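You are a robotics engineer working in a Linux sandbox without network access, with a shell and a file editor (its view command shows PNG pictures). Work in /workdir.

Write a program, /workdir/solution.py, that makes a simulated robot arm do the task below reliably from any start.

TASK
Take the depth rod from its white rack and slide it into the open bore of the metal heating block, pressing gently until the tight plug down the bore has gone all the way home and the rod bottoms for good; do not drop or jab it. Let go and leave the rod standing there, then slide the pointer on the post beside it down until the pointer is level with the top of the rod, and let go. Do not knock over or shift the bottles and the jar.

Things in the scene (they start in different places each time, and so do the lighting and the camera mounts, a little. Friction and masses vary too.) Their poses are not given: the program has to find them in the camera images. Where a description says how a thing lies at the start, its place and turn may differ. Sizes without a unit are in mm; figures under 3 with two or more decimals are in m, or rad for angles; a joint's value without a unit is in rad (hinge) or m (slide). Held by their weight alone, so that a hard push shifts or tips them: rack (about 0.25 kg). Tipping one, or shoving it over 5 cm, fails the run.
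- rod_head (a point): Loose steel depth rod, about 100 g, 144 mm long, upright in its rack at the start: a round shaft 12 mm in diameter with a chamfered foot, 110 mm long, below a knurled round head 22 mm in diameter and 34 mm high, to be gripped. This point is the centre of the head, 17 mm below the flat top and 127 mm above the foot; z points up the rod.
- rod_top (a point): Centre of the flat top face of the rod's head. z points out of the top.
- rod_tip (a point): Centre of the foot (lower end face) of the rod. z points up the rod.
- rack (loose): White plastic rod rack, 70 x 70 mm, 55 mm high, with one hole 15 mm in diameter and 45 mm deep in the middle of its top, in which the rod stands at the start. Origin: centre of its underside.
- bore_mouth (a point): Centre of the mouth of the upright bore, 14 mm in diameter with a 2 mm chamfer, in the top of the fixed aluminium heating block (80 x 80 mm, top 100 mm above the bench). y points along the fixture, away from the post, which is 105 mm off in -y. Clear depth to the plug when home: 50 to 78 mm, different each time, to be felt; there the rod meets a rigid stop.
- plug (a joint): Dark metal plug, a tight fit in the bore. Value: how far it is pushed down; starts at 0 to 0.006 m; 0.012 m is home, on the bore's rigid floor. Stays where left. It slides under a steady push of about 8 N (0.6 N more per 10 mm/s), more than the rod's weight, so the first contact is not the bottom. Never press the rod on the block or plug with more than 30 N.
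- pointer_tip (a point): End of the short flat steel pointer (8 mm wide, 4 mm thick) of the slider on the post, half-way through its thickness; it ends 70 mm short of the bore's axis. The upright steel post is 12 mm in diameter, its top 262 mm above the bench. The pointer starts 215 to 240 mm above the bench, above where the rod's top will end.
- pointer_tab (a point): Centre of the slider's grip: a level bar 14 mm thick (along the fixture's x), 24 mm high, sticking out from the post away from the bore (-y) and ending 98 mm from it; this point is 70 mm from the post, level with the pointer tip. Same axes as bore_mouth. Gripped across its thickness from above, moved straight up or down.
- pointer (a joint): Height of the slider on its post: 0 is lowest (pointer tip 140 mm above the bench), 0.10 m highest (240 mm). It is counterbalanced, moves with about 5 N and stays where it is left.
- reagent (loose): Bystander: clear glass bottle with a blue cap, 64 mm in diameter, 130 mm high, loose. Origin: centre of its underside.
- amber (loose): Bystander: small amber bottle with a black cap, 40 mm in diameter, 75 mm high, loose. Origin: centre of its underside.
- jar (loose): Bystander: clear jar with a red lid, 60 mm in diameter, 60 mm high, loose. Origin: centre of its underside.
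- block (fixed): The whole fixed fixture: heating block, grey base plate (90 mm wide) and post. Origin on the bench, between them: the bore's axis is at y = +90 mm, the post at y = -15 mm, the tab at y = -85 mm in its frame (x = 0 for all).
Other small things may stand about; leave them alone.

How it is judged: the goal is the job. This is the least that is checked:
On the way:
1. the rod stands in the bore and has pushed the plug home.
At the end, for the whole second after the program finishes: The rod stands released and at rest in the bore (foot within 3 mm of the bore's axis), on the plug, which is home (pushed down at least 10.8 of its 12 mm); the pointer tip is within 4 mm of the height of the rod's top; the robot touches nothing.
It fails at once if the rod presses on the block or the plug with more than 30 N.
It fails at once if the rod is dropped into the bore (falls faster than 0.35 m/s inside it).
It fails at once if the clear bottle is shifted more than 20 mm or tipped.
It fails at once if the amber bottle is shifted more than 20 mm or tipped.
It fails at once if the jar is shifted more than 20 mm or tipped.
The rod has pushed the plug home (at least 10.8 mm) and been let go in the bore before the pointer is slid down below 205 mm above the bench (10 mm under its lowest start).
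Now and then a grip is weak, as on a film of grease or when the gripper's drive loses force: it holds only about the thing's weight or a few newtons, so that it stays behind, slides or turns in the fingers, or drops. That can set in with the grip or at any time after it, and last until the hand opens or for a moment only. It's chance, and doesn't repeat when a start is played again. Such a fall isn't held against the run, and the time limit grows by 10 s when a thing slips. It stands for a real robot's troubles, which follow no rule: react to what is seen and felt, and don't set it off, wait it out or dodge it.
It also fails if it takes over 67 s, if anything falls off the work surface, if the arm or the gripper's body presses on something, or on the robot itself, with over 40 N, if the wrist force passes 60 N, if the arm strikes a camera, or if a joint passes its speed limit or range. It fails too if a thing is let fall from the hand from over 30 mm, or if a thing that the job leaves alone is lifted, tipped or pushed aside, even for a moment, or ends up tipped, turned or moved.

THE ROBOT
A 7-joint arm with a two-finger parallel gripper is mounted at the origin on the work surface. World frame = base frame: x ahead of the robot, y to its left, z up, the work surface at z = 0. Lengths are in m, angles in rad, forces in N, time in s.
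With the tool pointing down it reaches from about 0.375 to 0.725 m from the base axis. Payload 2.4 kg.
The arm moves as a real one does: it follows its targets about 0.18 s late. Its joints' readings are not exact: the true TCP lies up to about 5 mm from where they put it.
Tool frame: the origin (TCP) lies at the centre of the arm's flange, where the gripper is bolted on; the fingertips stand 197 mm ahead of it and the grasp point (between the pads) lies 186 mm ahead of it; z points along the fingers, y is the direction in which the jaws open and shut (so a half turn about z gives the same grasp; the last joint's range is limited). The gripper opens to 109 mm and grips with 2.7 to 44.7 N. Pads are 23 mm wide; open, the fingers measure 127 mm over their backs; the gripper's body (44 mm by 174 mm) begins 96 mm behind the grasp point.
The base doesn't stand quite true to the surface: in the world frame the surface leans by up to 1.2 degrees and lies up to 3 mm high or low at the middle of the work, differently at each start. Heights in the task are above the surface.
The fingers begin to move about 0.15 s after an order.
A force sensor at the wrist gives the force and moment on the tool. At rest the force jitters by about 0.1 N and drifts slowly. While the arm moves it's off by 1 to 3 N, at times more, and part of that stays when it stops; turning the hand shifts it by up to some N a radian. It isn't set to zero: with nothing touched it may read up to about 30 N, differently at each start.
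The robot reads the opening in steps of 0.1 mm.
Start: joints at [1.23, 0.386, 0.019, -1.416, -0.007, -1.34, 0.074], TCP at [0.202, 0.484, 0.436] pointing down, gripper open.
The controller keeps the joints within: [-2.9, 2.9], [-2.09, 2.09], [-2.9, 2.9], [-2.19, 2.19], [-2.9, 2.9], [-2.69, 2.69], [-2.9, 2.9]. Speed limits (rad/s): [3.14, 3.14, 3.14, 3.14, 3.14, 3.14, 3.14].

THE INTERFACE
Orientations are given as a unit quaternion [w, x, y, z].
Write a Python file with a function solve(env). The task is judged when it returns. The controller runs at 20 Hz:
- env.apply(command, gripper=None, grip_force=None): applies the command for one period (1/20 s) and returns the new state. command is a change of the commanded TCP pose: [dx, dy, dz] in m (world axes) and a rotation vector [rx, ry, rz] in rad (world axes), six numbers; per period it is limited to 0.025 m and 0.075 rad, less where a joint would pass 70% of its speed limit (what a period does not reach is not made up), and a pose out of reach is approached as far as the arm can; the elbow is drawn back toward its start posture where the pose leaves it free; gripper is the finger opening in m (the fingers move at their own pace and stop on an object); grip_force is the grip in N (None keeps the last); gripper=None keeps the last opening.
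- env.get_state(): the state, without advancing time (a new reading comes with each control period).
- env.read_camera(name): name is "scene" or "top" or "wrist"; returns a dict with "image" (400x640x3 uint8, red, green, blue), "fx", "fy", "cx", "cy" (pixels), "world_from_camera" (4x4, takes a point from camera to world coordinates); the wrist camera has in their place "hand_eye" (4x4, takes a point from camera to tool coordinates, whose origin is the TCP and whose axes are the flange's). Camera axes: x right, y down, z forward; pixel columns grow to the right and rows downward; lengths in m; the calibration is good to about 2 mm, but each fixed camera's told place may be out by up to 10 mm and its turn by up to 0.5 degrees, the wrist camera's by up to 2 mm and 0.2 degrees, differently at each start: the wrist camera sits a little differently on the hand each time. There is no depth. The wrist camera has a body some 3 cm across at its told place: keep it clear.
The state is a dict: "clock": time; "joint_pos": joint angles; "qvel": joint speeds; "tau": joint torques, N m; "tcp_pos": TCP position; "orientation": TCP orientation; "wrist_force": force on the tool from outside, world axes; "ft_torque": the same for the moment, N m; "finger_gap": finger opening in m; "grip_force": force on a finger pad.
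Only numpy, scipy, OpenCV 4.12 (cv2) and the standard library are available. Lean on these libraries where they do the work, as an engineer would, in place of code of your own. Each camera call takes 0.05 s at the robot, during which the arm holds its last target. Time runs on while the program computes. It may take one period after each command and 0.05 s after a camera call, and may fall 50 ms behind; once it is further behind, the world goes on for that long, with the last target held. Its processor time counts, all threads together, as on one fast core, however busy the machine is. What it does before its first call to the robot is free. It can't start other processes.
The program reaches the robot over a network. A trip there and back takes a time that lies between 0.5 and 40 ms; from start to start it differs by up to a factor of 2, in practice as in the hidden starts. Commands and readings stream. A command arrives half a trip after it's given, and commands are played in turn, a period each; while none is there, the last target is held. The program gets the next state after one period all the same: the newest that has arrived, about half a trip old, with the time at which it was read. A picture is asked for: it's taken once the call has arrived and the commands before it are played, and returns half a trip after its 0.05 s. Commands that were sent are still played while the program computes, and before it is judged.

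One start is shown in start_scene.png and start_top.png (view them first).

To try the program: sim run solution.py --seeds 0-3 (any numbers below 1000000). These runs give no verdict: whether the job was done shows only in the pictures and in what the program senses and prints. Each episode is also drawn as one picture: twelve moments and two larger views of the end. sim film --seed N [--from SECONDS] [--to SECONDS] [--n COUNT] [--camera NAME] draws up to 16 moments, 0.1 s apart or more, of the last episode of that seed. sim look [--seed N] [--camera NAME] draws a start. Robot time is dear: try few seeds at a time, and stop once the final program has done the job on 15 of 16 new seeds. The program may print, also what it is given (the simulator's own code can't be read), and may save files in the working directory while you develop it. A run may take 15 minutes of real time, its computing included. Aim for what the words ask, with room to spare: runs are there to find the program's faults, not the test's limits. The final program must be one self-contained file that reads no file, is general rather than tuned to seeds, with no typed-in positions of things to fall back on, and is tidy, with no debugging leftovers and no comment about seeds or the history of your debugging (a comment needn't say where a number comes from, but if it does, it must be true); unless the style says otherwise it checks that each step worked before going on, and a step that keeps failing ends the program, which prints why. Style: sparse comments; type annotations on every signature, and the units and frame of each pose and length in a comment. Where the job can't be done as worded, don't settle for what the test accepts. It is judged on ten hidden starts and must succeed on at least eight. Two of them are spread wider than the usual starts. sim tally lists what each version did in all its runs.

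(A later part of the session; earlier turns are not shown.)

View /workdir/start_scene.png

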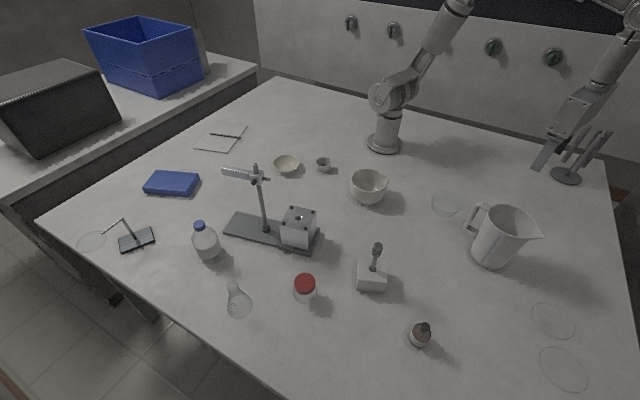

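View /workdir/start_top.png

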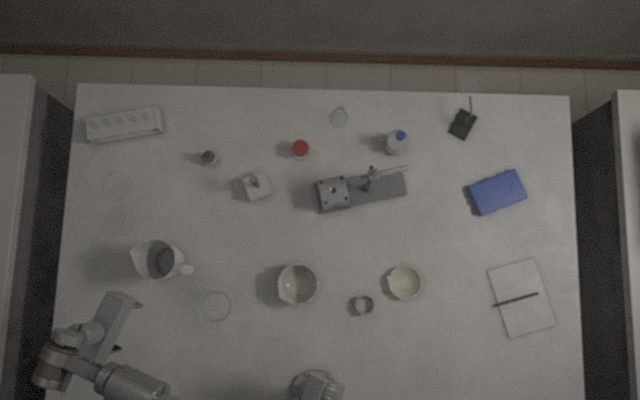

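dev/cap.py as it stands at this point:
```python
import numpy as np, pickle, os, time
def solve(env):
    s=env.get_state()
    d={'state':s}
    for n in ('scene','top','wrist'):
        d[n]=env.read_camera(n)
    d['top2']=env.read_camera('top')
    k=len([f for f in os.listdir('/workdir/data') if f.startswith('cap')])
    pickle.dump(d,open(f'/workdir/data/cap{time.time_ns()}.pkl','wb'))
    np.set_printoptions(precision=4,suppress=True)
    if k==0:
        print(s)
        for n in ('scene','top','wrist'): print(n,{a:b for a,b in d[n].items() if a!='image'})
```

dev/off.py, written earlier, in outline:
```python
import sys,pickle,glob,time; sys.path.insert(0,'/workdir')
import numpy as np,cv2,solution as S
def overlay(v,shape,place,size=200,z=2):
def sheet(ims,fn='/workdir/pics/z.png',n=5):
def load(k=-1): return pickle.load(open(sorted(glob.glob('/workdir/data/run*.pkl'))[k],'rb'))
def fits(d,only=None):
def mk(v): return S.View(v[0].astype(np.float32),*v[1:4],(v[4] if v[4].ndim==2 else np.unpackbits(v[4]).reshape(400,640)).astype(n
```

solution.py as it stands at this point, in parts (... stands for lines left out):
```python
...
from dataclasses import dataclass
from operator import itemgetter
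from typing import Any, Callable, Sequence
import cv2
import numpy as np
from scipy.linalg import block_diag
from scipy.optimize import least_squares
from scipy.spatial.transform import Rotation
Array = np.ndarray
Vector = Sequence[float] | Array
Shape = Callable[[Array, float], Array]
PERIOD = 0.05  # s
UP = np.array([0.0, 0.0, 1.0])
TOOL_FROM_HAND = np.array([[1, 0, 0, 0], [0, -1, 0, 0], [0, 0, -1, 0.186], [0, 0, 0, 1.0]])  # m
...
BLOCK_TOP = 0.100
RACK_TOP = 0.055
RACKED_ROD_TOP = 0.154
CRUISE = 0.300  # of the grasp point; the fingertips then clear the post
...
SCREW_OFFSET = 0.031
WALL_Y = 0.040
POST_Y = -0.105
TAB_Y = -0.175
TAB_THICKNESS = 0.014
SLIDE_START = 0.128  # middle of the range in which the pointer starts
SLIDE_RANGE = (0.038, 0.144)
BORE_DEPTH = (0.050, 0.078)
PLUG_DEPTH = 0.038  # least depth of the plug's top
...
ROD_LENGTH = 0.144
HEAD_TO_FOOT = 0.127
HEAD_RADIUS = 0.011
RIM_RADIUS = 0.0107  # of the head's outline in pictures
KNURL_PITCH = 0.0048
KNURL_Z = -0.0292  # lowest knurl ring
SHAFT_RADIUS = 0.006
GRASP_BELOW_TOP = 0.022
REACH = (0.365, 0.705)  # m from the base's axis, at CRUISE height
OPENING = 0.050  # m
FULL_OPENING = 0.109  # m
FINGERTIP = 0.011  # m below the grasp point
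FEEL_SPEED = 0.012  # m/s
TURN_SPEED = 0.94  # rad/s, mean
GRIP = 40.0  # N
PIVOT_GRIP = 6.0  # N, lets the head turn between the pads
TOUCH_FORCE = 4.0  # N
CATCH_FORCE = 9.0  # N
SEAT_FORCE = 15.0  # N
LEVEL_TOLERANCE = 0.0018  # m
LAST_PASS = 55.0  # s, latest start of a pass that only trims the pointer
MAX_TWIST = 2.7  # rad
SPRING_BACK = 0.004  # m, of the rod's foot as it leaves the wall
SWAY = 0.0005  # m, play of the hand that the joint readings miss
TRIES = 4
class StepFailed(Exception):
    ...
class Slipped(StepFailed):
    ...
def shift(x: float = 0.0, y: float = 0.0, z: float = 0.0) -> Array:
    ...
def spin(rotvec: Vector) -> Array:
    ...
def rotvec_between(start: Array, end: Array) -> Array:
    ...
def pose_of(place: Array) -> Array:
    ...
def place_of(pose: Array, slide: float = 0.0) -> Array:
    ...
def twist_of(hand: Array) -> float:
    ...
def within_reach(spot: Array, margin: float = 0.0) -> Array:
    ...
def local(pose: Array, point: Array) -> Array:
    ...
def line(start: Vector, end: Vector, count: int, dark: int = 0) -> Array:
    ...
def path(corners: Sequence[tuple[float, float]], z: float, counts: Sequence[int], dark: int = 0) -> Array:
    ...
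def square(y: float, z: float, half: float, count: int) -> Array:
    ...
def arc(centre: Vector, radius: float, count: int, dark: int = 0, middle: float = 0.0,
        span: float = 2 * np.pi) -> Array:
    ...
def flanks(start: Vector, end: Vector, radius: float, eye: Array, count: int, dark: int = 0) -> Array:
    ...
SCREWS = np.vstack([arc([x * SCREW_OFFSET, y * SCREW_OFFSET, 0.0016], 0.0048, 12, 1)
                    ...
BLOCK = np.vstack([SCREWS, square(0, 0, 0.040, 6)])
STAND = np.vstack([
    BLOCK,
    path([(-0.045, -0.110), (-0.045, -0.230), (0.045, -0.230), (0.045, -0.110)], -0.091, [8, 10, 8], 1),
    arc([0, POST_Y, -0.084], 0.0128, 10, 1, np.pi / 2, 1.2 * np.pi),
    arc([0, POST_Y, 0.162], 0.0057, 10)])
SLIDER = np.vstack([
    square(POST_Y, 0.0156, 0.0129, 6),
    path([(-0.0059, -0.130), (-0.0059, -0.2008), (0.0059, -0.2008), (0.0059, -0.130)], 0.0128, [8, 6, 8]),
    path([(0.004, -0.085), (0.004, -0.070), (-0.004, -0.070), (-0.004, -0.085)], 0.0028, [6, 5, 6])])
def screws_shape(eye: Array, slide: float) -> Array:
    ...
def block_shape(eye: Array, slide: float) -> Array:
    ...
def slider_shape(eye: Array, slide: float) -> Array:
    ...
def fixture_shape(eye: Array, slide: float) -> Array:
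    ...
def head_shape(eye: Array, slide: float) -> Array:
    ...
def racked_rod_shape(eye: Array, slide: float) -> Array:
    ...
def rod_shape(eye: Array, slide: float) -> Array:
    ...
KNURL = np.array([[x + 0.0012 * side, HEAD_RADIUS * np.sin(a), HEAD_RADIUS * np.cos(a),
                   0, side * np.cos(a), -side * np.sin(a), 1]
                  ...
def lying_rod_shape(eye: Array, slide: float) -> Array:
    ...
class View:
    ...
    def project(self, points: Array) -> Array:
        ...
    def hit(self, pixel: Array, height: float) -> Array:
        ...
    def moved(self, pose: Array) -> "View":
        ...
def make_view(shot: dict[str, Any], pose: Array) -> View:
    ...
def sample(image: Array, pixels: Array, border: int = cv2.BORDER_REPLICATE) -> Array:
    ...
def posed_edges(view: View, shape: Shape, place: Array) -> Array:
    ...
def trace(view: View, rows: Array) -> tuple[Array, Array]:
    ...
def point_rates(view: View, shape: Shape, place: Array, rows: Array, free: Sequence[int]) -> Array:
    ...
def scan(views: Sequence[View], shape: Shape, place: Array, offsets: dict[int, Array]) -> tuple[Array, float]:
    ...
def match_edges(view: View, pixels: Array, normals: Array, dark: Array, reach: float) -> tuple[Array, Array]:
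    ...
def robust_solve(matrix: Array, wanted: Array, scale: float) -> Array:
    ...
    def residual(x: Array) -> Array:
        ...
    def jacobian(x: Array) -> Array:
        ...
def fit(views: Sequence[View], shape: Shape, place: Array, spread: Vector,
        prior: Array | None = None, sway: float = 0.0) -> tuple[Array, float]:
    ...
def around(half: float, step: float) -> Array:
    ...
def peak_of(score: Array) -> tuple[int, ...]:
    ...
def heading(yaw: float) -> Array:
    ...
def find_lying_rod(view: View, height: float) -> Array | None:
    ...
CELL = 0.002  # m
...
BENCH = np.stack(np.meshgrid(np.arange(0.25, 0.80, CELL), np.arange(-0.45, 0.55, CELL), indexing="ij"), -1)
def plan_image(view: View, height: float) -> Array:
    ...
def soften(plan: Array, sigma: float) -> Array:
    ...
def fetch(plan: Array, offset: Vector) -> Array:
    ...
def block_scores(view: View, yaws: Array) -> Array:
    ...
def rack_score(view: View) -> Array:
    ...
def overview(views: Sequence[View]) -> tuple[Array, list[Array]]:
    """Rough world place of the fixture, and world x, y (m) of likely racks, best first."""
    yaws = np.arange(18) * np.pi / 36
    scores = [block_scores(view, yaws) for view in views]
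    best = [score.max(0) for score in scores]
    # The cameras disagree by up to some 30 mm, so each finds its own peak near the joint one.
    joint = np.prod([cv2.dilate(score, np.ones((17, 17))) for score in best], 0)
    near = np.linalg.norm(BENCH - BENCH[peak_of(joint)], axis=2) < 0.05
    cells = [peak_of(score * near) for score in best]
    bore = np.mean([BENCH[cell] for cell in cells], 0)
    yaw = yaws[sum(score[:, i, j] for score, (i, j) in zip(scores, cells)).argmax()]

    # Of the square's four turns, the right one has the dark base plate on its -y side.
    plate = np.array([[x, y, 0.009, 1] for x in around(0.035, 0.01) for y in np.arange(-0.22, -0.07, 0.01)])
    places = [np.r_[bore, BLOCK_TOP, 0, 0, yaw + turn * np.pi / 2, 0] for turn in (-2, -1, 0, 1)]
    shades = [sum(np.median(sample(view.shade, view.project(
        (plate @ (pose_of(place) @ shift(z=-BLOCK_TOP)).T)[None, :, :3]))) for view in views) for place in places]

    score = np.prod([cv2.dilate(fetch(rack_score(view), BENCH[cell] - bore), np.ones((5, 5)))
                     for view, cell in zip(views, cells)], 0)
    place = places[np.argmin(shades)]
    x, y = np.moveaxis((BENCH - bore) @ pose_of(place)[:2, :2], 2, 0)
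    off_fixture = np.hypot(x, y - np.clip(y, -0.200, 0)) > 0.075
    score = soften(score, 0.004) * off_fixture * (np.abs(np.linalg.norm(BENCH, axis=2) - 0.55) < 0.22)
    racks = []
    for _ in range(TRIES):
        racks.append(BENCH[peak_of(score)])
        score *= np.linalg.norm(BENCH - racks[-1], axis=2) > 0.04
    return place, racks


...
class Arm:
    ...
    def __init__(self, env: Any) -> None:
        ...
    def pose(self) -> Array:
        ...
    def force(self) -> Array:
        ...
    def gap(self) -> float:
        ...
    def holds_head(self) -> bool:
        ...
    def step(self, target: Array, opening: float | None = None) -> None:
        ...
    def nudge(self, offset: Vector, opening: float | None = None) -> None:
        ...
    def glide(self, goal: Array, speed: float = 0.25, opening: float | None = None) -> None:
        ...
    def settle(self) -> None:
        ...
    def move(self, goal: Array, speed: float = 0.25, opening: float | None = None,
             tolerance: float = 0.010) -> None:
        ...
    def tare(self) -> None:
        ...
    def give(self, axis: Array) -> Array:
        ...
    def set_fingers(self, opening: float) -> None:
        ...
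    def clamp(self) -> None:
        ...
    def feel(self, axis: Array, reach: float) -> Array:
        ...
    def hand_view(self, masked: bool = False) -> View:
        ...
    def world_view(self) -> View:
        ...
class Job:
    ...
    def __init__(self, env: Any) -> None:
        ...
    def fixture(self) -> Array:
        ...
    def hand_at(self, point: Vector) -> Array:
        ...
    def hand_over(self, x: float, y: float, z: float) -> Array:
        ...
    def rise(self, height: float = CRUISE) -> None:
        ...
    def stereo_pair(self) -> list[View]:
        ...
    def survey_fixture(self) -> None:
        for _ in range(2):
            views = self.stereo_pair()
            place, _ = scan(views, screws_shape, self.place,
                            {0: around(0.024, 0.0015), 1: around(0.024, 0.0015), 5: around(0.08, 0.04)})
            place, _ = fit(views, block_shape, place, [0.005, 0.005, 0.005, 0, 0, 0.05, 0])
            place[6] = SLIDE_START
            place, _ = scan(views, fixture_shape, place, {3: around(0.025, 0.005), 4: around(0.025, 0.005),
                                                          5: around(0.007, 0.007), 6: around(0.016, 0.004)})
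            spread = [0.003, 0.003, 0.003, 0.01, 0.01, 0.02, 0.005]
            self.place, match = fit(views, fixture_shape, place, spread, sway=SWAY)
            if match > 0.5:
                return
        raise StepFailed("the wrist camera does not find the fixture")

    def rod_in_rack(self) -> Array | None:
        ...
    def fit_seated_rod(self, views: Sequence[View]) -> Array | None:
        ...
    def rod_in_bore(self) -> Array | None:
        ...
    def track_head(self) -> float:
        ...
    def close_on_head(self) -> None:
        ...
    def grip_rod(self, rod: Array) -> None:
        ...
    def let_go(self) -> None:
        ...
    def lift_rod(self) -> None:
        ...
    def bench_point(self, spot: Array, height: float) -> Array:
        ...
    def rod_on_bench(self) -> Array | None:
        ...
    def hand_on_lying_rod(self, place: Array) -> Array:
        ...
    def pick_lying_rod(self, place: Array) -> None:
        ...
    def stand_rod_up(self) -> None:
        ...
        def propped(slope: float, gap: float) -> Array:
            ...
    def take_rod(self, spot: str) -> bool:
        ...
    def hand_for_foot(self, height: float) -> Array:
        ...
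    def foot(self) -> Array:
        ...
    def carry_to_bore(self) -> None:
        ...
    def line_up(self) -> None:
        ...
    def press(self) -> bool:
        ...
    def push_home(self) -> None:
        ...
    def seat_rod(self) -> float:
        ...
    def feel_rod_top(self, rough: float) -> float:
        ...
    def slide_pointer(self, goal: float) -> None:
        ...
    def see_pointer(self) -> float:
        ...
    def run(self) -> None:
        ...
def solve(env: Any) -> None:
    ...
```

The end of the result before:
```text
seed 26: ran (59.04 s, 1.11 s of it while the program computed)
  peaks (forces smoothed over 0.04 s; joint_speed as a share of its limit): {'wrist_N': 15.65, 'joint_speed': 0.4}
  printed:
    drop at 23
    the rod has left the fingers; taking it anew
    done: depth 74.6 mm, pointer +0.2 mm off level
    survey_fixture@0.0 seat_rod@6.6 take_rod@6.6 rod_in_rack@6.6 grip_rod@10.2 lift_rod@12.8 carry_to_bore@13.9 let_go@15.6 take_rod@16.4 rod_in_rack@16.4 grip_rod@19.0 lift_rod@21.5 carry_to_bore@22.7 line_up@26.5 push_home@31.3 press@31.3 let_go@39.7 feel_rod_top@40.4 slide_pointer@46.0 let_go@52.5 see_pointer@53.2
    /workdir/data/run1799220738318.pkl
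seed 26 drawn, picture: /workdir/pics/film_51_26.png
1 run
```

```bash
cd /workdir; mkdir -p data/old; mv data/cap*.pkl data/old; sim run dev/cap.py --seeds 100-129 | grep -c ran; cd dev; cat > t6.py <<'E'
from off import *
ims=[]
for f in sorted(glob.glob('/workdir/data/cap*.pkl')):
    d=pickle.load(open(f,'rb')); V=[S.make_view(d[n],d[n]['world_from_camera']) for n in('top','scene')]
    p,r=S.overview(V); im=d['top']['image'][...,::-1].astype(float); im=np.clip(im*200/np.percentile(im,90),0,255).astype(np.uint8).copy()
    P=lambda q: tuple(V[0].project(np.array(q)).round().astype(int))
    F=S.pose_of(p); cv2.line(im,P(F[:3,3]),P((F@[0,-.2,0,1])[:3]),(0,0,255),1); cv2.circle(im,P([*r[0],.055]),18,(0,200,0),1)
    print(np.round([np.hypot(*p[:2]),p[5],np.hypot(*(F@[0,-.175,0,1])[:2]),np.hypot(*r[0]),np.linalg.norm(r[0]-p[:2])],2),end=' ')
    ims.append(im[90:310,150:470])
sheet(ims,n=6)
E
python3 t6.py
```

View /workdir/pics/z.png

```text
30
[ 0.52 -0.35  0.49  0.62  0.17] [ 0.62 -0.17  0.63  0.51  0.24] [0.57 0.26 0.66 0.6  0.25] [0.59 0.09 0.64 0.7  0.38] [0.54 0.   0.54 0.56 0.17] [ 0.6  -0.26  0.58  0.52  0.25] [0.56 0.   0.6  0.61 0.39] [0.48 0.17 0.53 0.44 0.16] [0.56 0.   0.58 0.6  0.24] [ 0.67 -0.09  0.7   0.52  0.28] [ 0.51 -0.09  0.54  0.65  0.37] [0.43 0.09 0.51 0.48 0.2 ] [0.49 0.09 0.57 0.67 0.43] [0.45 0.17 0.51 0.51 0.16] [0.45 0.26 0.54 0.45 0.32] [ 0.65 -0.35  0.61  0.46  0.43] [ 0.68 -0.09  0.67  0.42  0.3 ] [0.54 0.35 0.61 0.63 0.34] [ 0.64 -0.17  0.63  0.66  0.26] [ 0.65 -0.26  0.62  0.61  0.21] [0.58 0.09 0.65 0.49 0.28] [0.57 0.09 0.6  0.53 0.35] [ 0.67 -0.26  0.64  0.66  0.34] [ 0.56 -0.17  0.57  0.56  0.25] [0.69 0.17 0.7  0.67 0.16] [ 0.61 -0.26  0.58  0.59  0.29] [0.52 0.35 0.6  0.61 0.34] [0.54 0.26 0.62 0.65 0.39] [ 0.51 -0.09  0.54  0.49  0.42] [0.6  1.83 0.78 0.5  0.19]
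```

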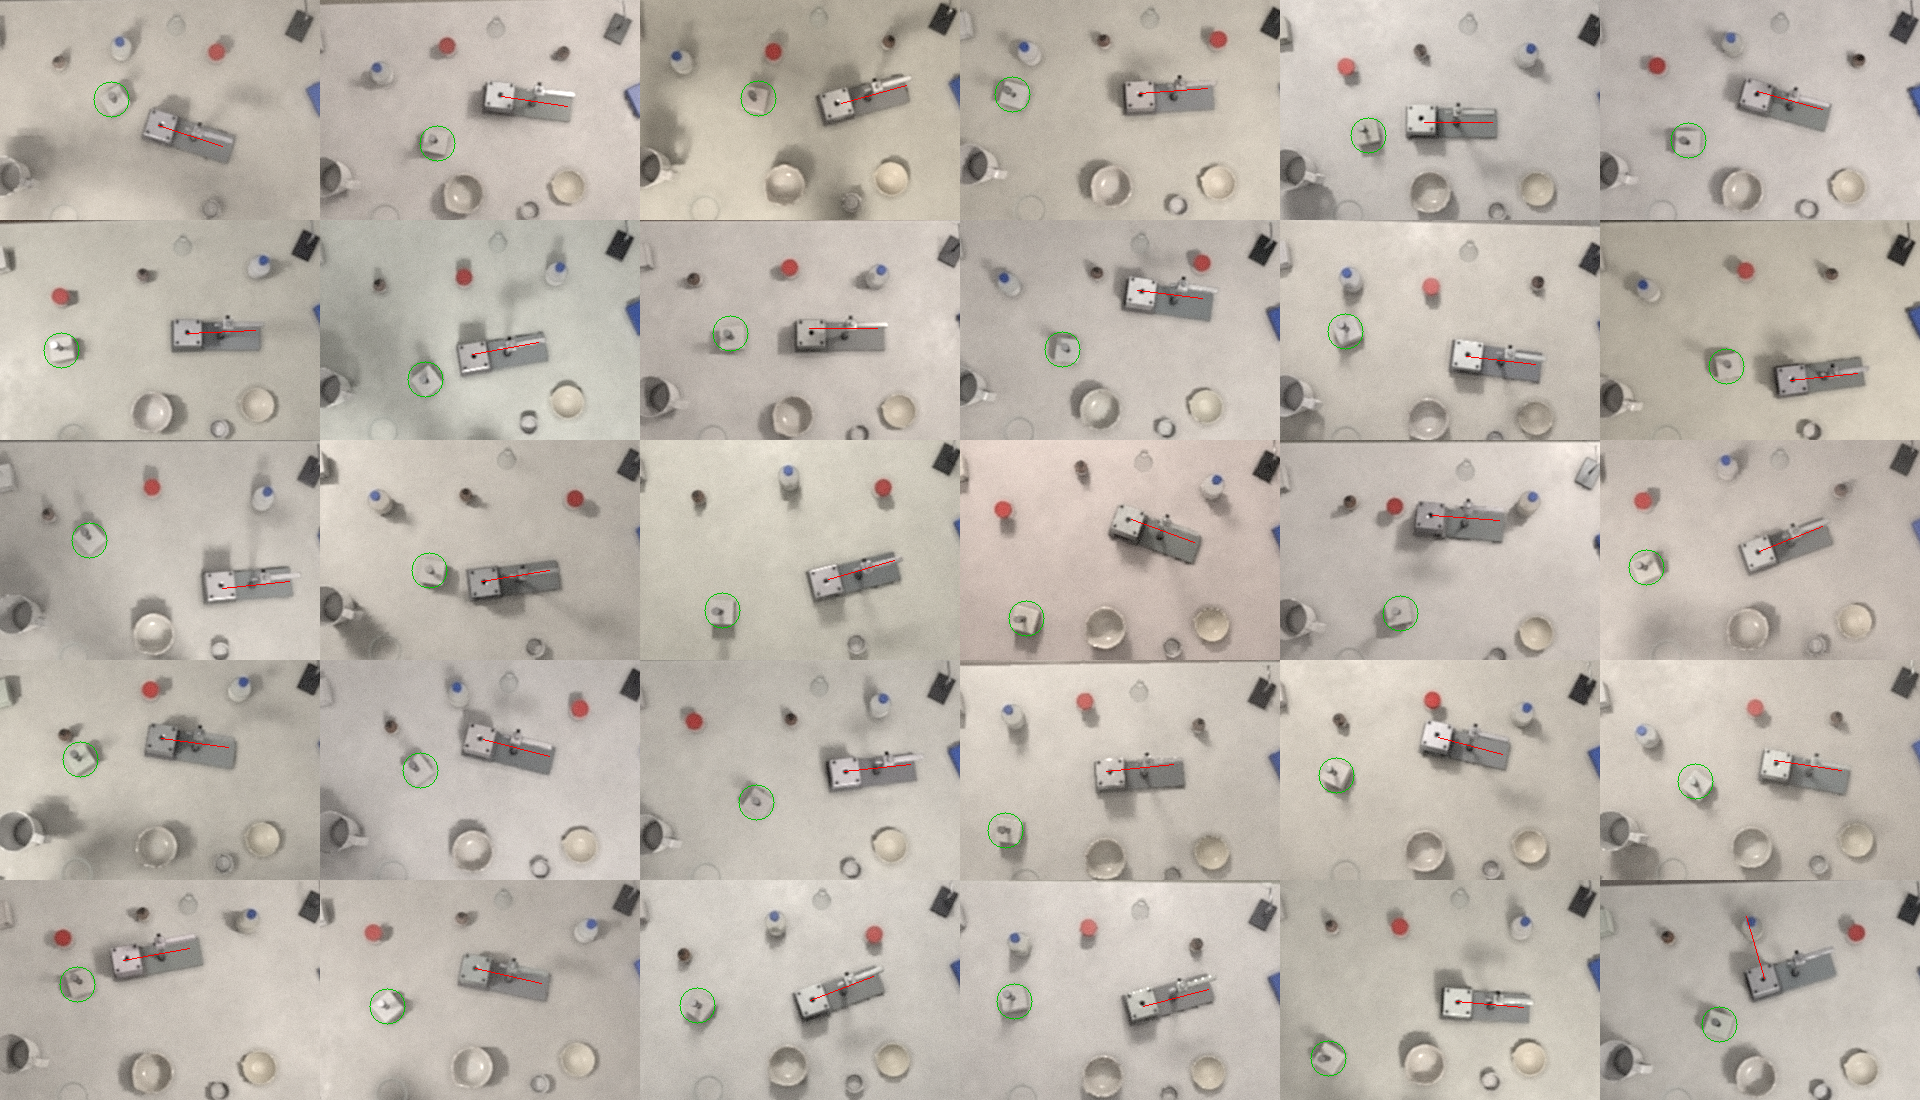

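```bash
cd /workdir; python3 - <<'E'
s=open('solution.py').read()
a=s.index("    # Of the square's four turns");b=s.index("    score = np.prod([cv2.dilate(fetch(")
s=s[:a]+'''    # Of the square's four turns, the right one also fits the plate, the post and the slider.
    turns = yaw + np.pi / 2 * np.arange(-2, 2)
    offsets = {0: around(0.004, 0.002), 1: around(0.004, 0.002), 5: around(0.06, 0.015)}
    fits = [sum(scan([view], fixture_shape, np.r_[BENCH[cell], BLOCK_TOP, 0, 0, turn, SLIDE_START], offsets)[1]
                for view, cell in zip(views, cells)) for turn in turns]
    place = np.r_[bore, BLOCK_TOP, 0, 0, turns[np.argmax(fits)], SLIDE_START]

'''+s[b:]
s=s.replace("    place = places[np.argmin(shades)]\n","").replace("            place[6] = SLIDE_START\n","")
open('solution.py','w').write(s)
open('/tmp/solx.py','w').write(s.replace("    place = np.r_[bore,","    print(np.round(fits,2),end='')\n    place = np.r_[bore,"))
E
cd dev; cat > t7.py <<'E'
from off import *
sys.path.insert(0,'/tmp'); import solx as S
for f in sorted(glob.glob('/workdir/data/cap*.pkl'))+glob.glob('/workdir/data/old/cap*.pkl'):
    d=pickle.load(open(f,'rb')); V=[S.make_view(d[n],d[n]['world_from_camera']) for n in('top','scene')]
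    t=time.process_time(); p,r=S.overview(V); print(round(p[5],2),round(time.process_time()-t,1))
E
OMP_NUM_THREADS=1 python3 t7.py | paste - -
```

```text
[0.47 0.8  0.4  0.43]-0.35 0.7	[0.44 0.81 0.41 0.4 ]-0.17 0.7
[0.49 0.46 0.83 0.46]0.26 0.7	[0.43 0.43 0.72 0.42]0.09 0.7
[0.46 0.52 0.9  0.5 ]0.0 0.7	[0.45 0.86 0.45 0.43]-0.26 0.7
[0.46 0.48 0.8  0.47]0.0 0.7	[0.44 0.36 0.78 0.38]0.17 0.7
[0.48 0.46 0.82 0.44]0.0 0.7	[0.48 0.8  0.42 0.42]-0.09 0.7
[0.49 0.89 0.47 0.43]-0.09 0.7	[0.4  0.38 0.77 0.38]0.09 0.7
[0.37 0.41 0.82 0.38]0.09 0.7	[0.48 0.44 0.85 0.47]0.17 0.7
[0.41 0.47 0.86 0.4 ]0.26 0.7	[0.47 0.83 0.42 0.42]-0.35 0.8
[0.48 0.82 0.47 0.5 ]-0.09 0.7	[0.44 0.47 0.84 0.43]0.35 0.7
[0.47 0.82 0.44 0.42]-0.17 0.8	[0.5  0.91 0.46 0.45]-0.26 0.7
[0.42 0.39 0.84 0.41]0.09 0.7	[0.48 0.49 0.94 0.46]0.09 0.7
[0.48 0.87 0.48 0.42]-0.26 0.6	[0.47 0.81 0.43 0.41]-0.17 0.6
[0.49 0.53 0.91 0.48]0.17 0.7	[0.46 0.84 0.42 0.41]-0.26 0.7
[0.4  0.43 0.81 0.44]0.35 0.7	[0.38 0.42 0.81 0.39]0.26 0.8
[0.35 0.77 0.42 0.38]-0.09 0.7	[0.45 0.45 0.73 0.52]0.26 0.7
[0.42 0.44 0.79 0.43]0.09 0.7	[0.45 0.4  0.86 0.44]0.17 0.7
[0.47 0.84 0.46 0.45]-0.26 0.7	[0.44 0.81 0.43 0.41]-0.35 0.8
[0.44 0.75 0.43 0.44]-0.26 0.7	[0.48 0.83 0.42 0.43]-0.09 0.7
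[0.5  0.9  0.46 0.46]-0.17 0.7	[0.46 0.76 0.43 0.44]-0.26 0.7
[0.49 0.91 0.49 0.43]-0.17 0.6	[0.42 0.45 0.92 0.41]0.35 0.7
[0.48 0.48 0.99 0.5 ]0.17 0.7	[0.47 0.45 0.87 0.45]0.26 0.8
[0.42 0.8  0.47 0.41]-0.35 0.8	[0.49 0.86 0.49 0.46]-0.17 0.8
[0.4  0.77 0.4  0.37]-0.26 0.7	[0.47 0.81 0.47 0.46]-0.35 0.7
```

```bash
cd /workdir; sim run solution.py --seeds 200-205
```

```text
seed 200: ran (47.1 s, 0.67 s of it while the program computed)
  peaks (forces smoothed over 0.04 s; joint_speed as a share of its limit): {'wrist_N': 16.38, 'joint_speed': 0.35}
  printed:
    done: depth 58.5 mm, pointer +0.8 mm off level
seed 201: ran (54.82 s, 0.73 s of it while the program computed)
  peaks (forces smoothed over 0.04 s; joint_speed as a share of its limit): {'wrist_N': 17.69, 'joint_speed': 0.39}
  printed:
    the rod stays behind in the rack; taking it anew
    done: depth 53.3 mm, pointer +0.1 mm off level
seed 202: ran (45.26 s, 0.92 s of it while the program computed)
  peaks (forces smoothed over 0.04 s; joint_speed as a share of its limit): {'wrist_N': 15.66, 'joint_speed': 0.43}
  printed:
    done: depth 63.6 mm, pointer -0.0 mm off level
seed 203: ran (48.47 s, 0.72 s of it while the program computed)
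  peaks (forces smoothed over 0.04 s; joint_speed as a share of its limit): {'wrist_N': 16.42, 'joint_speed': 0.37}
  printed:
    done: depth 67.7 mm, pointer +1.0 mm off level
seed 204: ran (45.43 s, 0.72 s of it while the program computed)
  peaks (forces smoothed over 0.04 s; joint_speed as a share of its limit): {'wrist_N': 15.86, 'joint_speed': 0.34}
  printed:
    done: depth 55.9 mm, pointer +0.9 mm off level
seed 205: ran (48.01 s, 0.93 s of it while the program computed)
  peaks (forces smoothed over 0.04 s; joint_speed as a share of its limit): {'wrist_N': 15.69, 'joint_speed': 0.35}
  printed:
    done: depth 51.2 mm, pointer -0.4 mm off level
seed 200 drawn, picture: /workdir/pics/film_87_200.png
seed 201 drawn, picture: /workdir/pics/film_87_201.png
seed 202 drawn, picture: /workdir/pics/film_87_202.png
seed 203 drawn, picture: /workdir/pics/film_87_203.png
seed 204 drawn, picture: /workdir/pics/film_87_204.png
seed 205 drawn, picture: /workdir/pics/film_87_205.png
6 run
```

```bash
cd /workdir; sim run solution.py --seeds 206-210 | grep -v -e printed -e drawn; sim run solution.py --seeds 211-215 | grep -v -e printed -e drawn
```

```text
seed 206: ran (51.17 s, 1.01 s of it while the program computed)
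  peaks (forces smoothed over 0.04 s; joint_speed as a share of its limit): {'wrist_N': 15.59, 'joint_speed': 0.38}
    the rod has left the fingers; taking it anew
    done: depth 53.7 mm, pointer +0.7 mm off level
seed 207: ran (46.79 s, 0.81 s of it while the program computed)
  peaks (forces smoothed over 0.04 s; joint_speed as a share of its limit): {'wrist_N': 15.26, 'joint_speed': 0.41}
    done: depth 66.0 mm, pointer +0.3 mm off level
seed 208: ran (51.24 s, 0.68 s of it while the program computed)
  peaks (forces smoothed over 0.04 s; joint_speed as a share of its limit): {'wrist_N': 16.78, 'joint_speed': 0.41}
    the rod stays behind in the rack; taking it anew
    done: depth 55.4 mm, pointer +0.5 mm off level
seed 209: ran (46.8 s, 0.62 s of it while the program computed)
  peaks (forces smoothed over 0.04 s; joint_speed as a share of its limit): {'wrist_N': 15.23, 'joint_speed': 0.32}
    done: depth 58.8 mm, pointer +0.7 mm off level
seed 210: ran (43.61 s, 0.92 s of it while the program computed)
  peaks (forces smoothed over 0.04 s; joint_speed as a share of its limit): {'wrist_N': 15.67, 'joint_speed': 0.4}
    done: depth 54.4 mm, pointer +0.2 mm off level
5 run
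seed 211: ran (47.28 s, 0.69 s of it while the program computed)
  peaks (forces smoothed over 0.04 s; joint_speed as a share of its limit): {'wrist_N': 16.05, 'joint_speed': 0.42}
    done: depth 57.3 mm, pointer +0.7 mm off level
seed 212: ran (47.21 s, 0.85 s of it while the program computed)
  peaks (forces smoothed over 0.04 s; joint_speed as a share of its limit): {'wrist_N': 16.32, 'joint_speed': 0.45}
    done: depth 74.7 mm, pointer -0.1 mm off level
seed 213: ran (46.15 s, 0.87 s of it while the program computed)
  peaks (forces smoothed over 0.04 s; joint_speed as a share of its limit): {'wrist_N': 15.43, 'joint_speed': 0.38}
    done: depth 72.8 mm, pointer +0.5 mm off level
seed 214: ran (49.13 s, 0.61 s of it while the program computed)
  peaks (forces smoothed over 0.04 s; joint_speed as a share of its limit): {'wrist_N': 16.46, 'joint_speed': 0.45}
    done: depth 74.5 mm, pointer +0.9 mm off level
seed 215: ran (48.95 s, 1.07 s of it while the program computed)
  peaks (forces smoothed over 0.04 s; joint_speed as a share of its limit): {'wrist_N': 16.12, 'joint_speed': 0.46}
    done: depth 76.1 mm, pointer +0.4 mm off level
5 run
```

```bash
cd /workdir; python3 - <<'E'
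import cv2,glob,numpy as np
rows=[]
for s in range(200,216):
    im=cv2.imread(sorted(glob.glob(f'pics/film_*_{s}.png'))[-1]); a=im[0:225,0:300]; b=im[450:675,900:1200]; w=cv2.resize(im[675:,100:500],(200,225))
    c=lambda x: cv2.resize(x[70:225,50:260],(305,225),interpolation=cv2.INTER_CUBIC)
    r=cv2.convertScaleAbs(np.hstack([c(a),c(b),w]),alpha=1.6); cv2.putText(r,str(s),(5,215),0,.6,(0,0,255),2); rows.append(r)
cv2.imwrite('pics/z.png',np.hstack([np.vstack(rows[:8]),np.vstack(rows[8:])]))
E
sim tally solution.py; sim film --seed 206 --from 10 --to 24 --n 12 --camera scene; python3 - <<'E'
import ast
t=ast.parse(open('/workdir/solution.py').read())
print([f.name for f in ast.walk(t) if isinstance(f,ast.FunctionDef) and (f.returns is None or any(a.annotation is None and a.arg!='self' for a in f.args.args))])
names={n.id for n in ast.walk(t) if isinstance(n,ast.Name) and isinstance(n.ctx,ast.Load)}|{n.attr for n in ast.walk(t) if isinstance(n,ast.Attribute)}
print([f.name for f in ast.walk(t) if isinstance(f,ast.FunctionDef) and f.name not in names],[x.targets[0].id for x in t.body if isinstance(x,ast.Assign) and x.targets[0].id not in names])
E
```

View /workdir/pics/z.png

```text
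versions 1-1: 46 runs
version 2, dev/views.py: 3 runs, on seeds 0,6,10; peak wrist force 2 N, highest fall 0 mm, largest shift of a thing to be left alone 0 mm
version 3, dev/rec.py: 1 runs, on seeds 0; peak wrist force 15 N, highest fall 0 mm, largest shift of a thing to be left alone 0 mm
version 4, dev/rec.py: 4 runs, on seeds 1-4; peak wrist force 16 N, highest fall 0 mm, largest shift of a thing to be left alone 1 mm
version 5, dev/truth.py: 4 runs, on seeds 1-3,13; peak wrist force 17 N, highest fall 0 mm, largest shift of a thing to be left alone 1 mm
version 6, dev/rec.py: 6 runs, on seeds 5-10; peak wrist force 17 N, highest fall 0 mm, largest shift of a thing to be left alone 0 mm
version 7, dev/drop0.py: 4 runs, on seeds 20-23; peak wrist force 2 N, highest fall 127 mm, largest shift of a thing to be left alone 0 mm
version 8, dev/drop.py: 8 runs, on seeds 21-24,26; peak wrist force 25 N, highest fall 101 mm, largest shift of a thing to be left alone 1 mm
version 9, dev/inj_weak.py: 2 runs, on seeds 11,25; peak wrist force 21 N, highest fall 0 mm, largest shift of a thing to be left alone 0 mm
version 10, dev/inj_bore.py: 1 runs, on seeds 12; peak wrist force 18 N, highest fall 24 mm, largest shift of a thing to be left alone 0 mm
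version 11, dev/inj_hover.py: 1 runs, on seeds 14; peak wrist force 18 N, highest fall 39 mm, largest shift of a thing to be left alone 0 mm
version 12, dev/inj_lift.py: 1 runs, on seeds 15; peak wrist force 16 N, highest fall 34 mm, largest shift of a thing to be left alone 0 mm
version 13, solution.py as it stands: 16 runs, on seeds 200-215; peak wrist force 18 N, highest fall 34 mm, largest shift of a thing to be left alone 1 mm
picture: /workdir/pics/part_4_206.png
[]
['solve', '__init__', '__init__'] []
```

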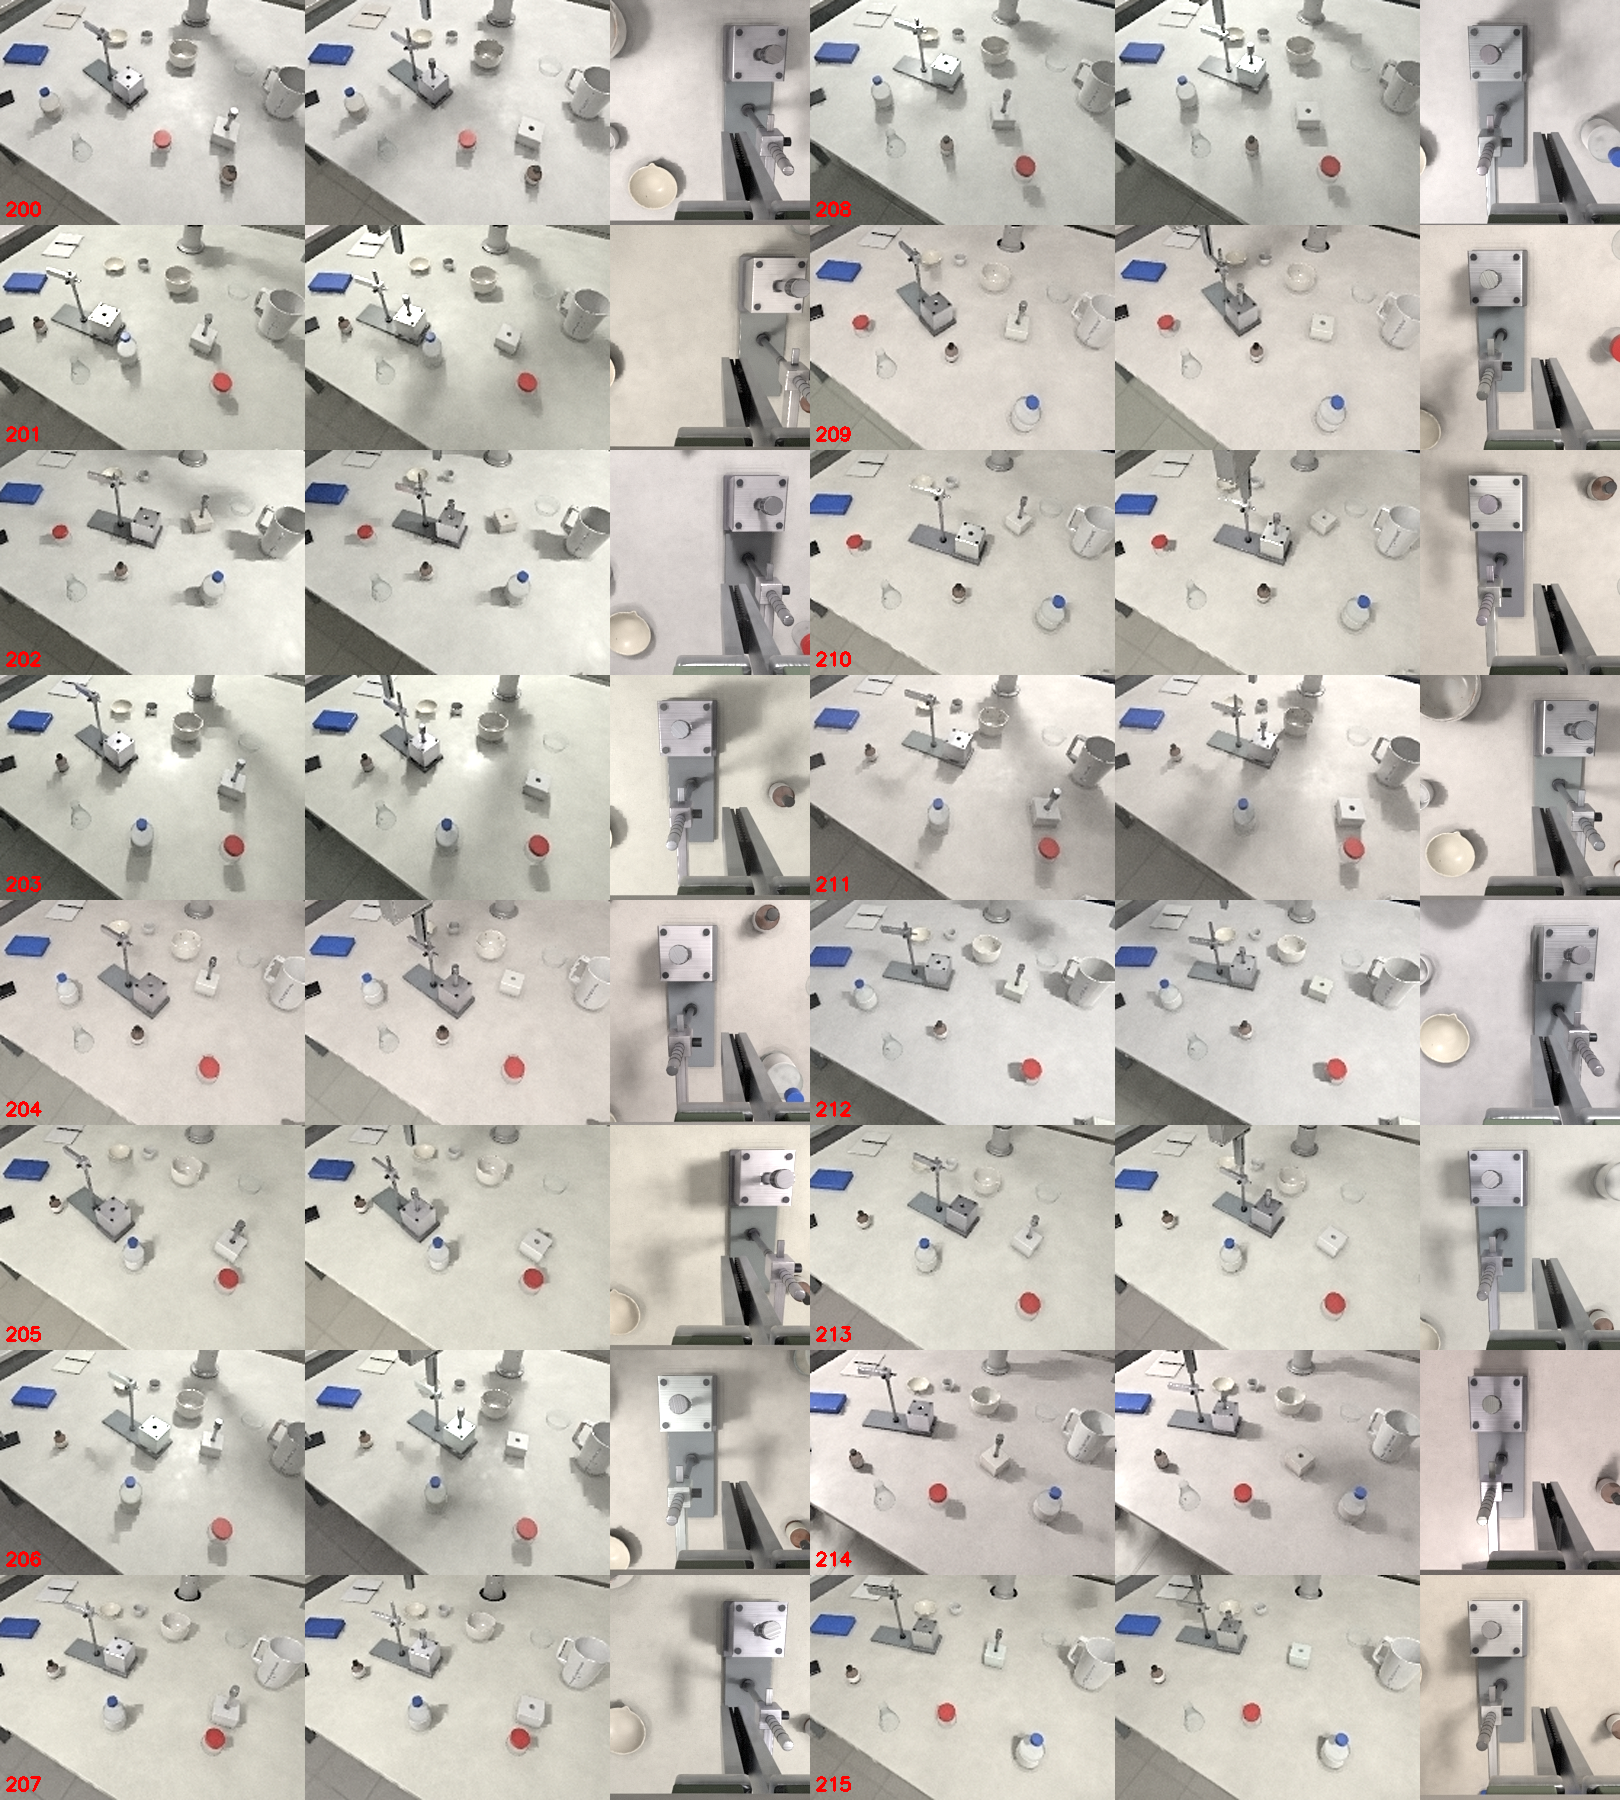

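View /workdir/pics/part_4_206.png

```bash
cd /workdir; sim film --seed 206 --from 12.6 --to 15.0 --n 12 --camera wrist; rm -rf __pycache__
```

View /workdir/pics/part_5_206.png

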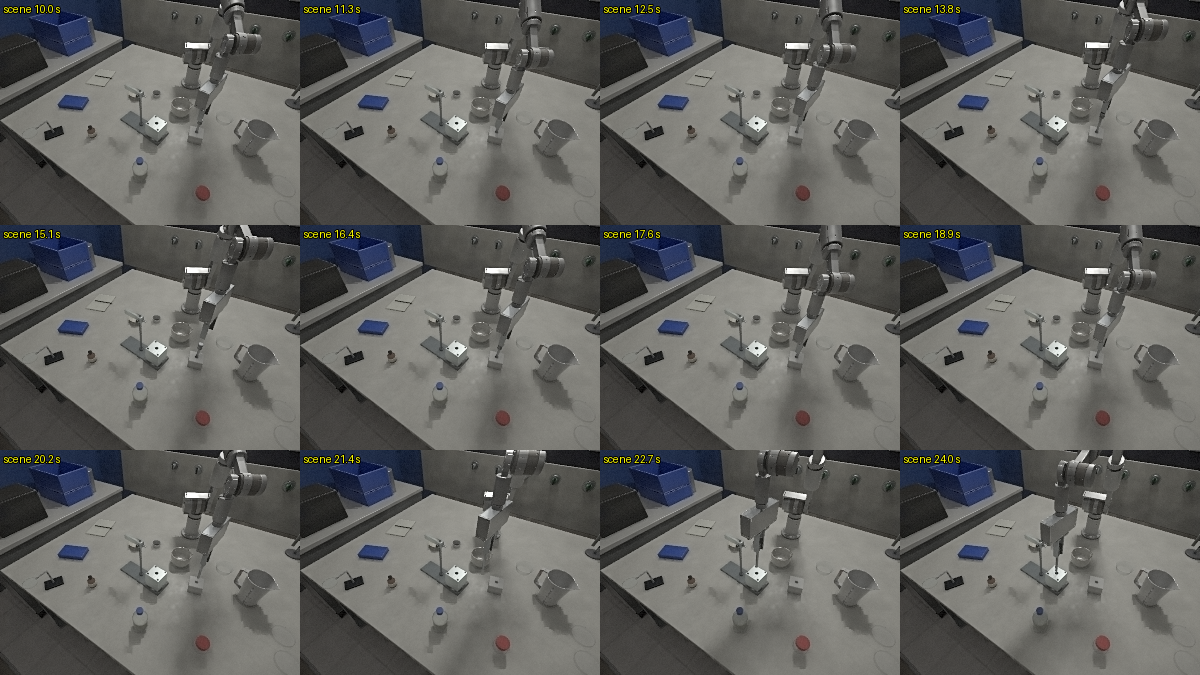

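```text
picture: /workdir/pics/part_5_206.png
```

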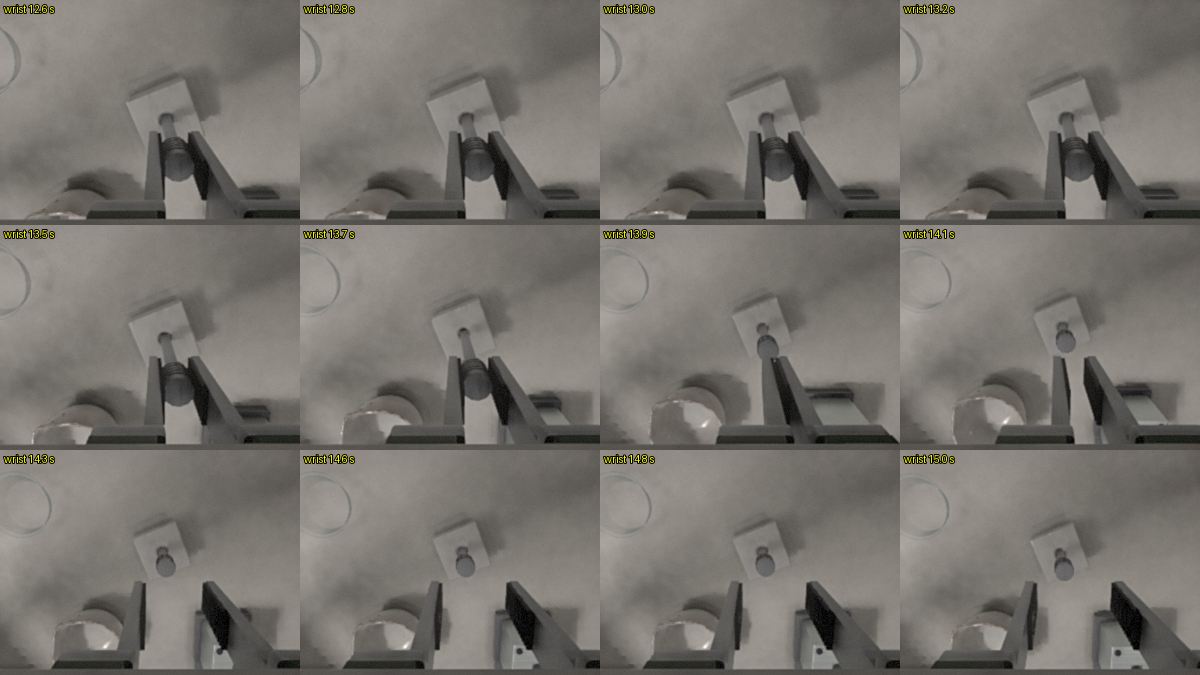

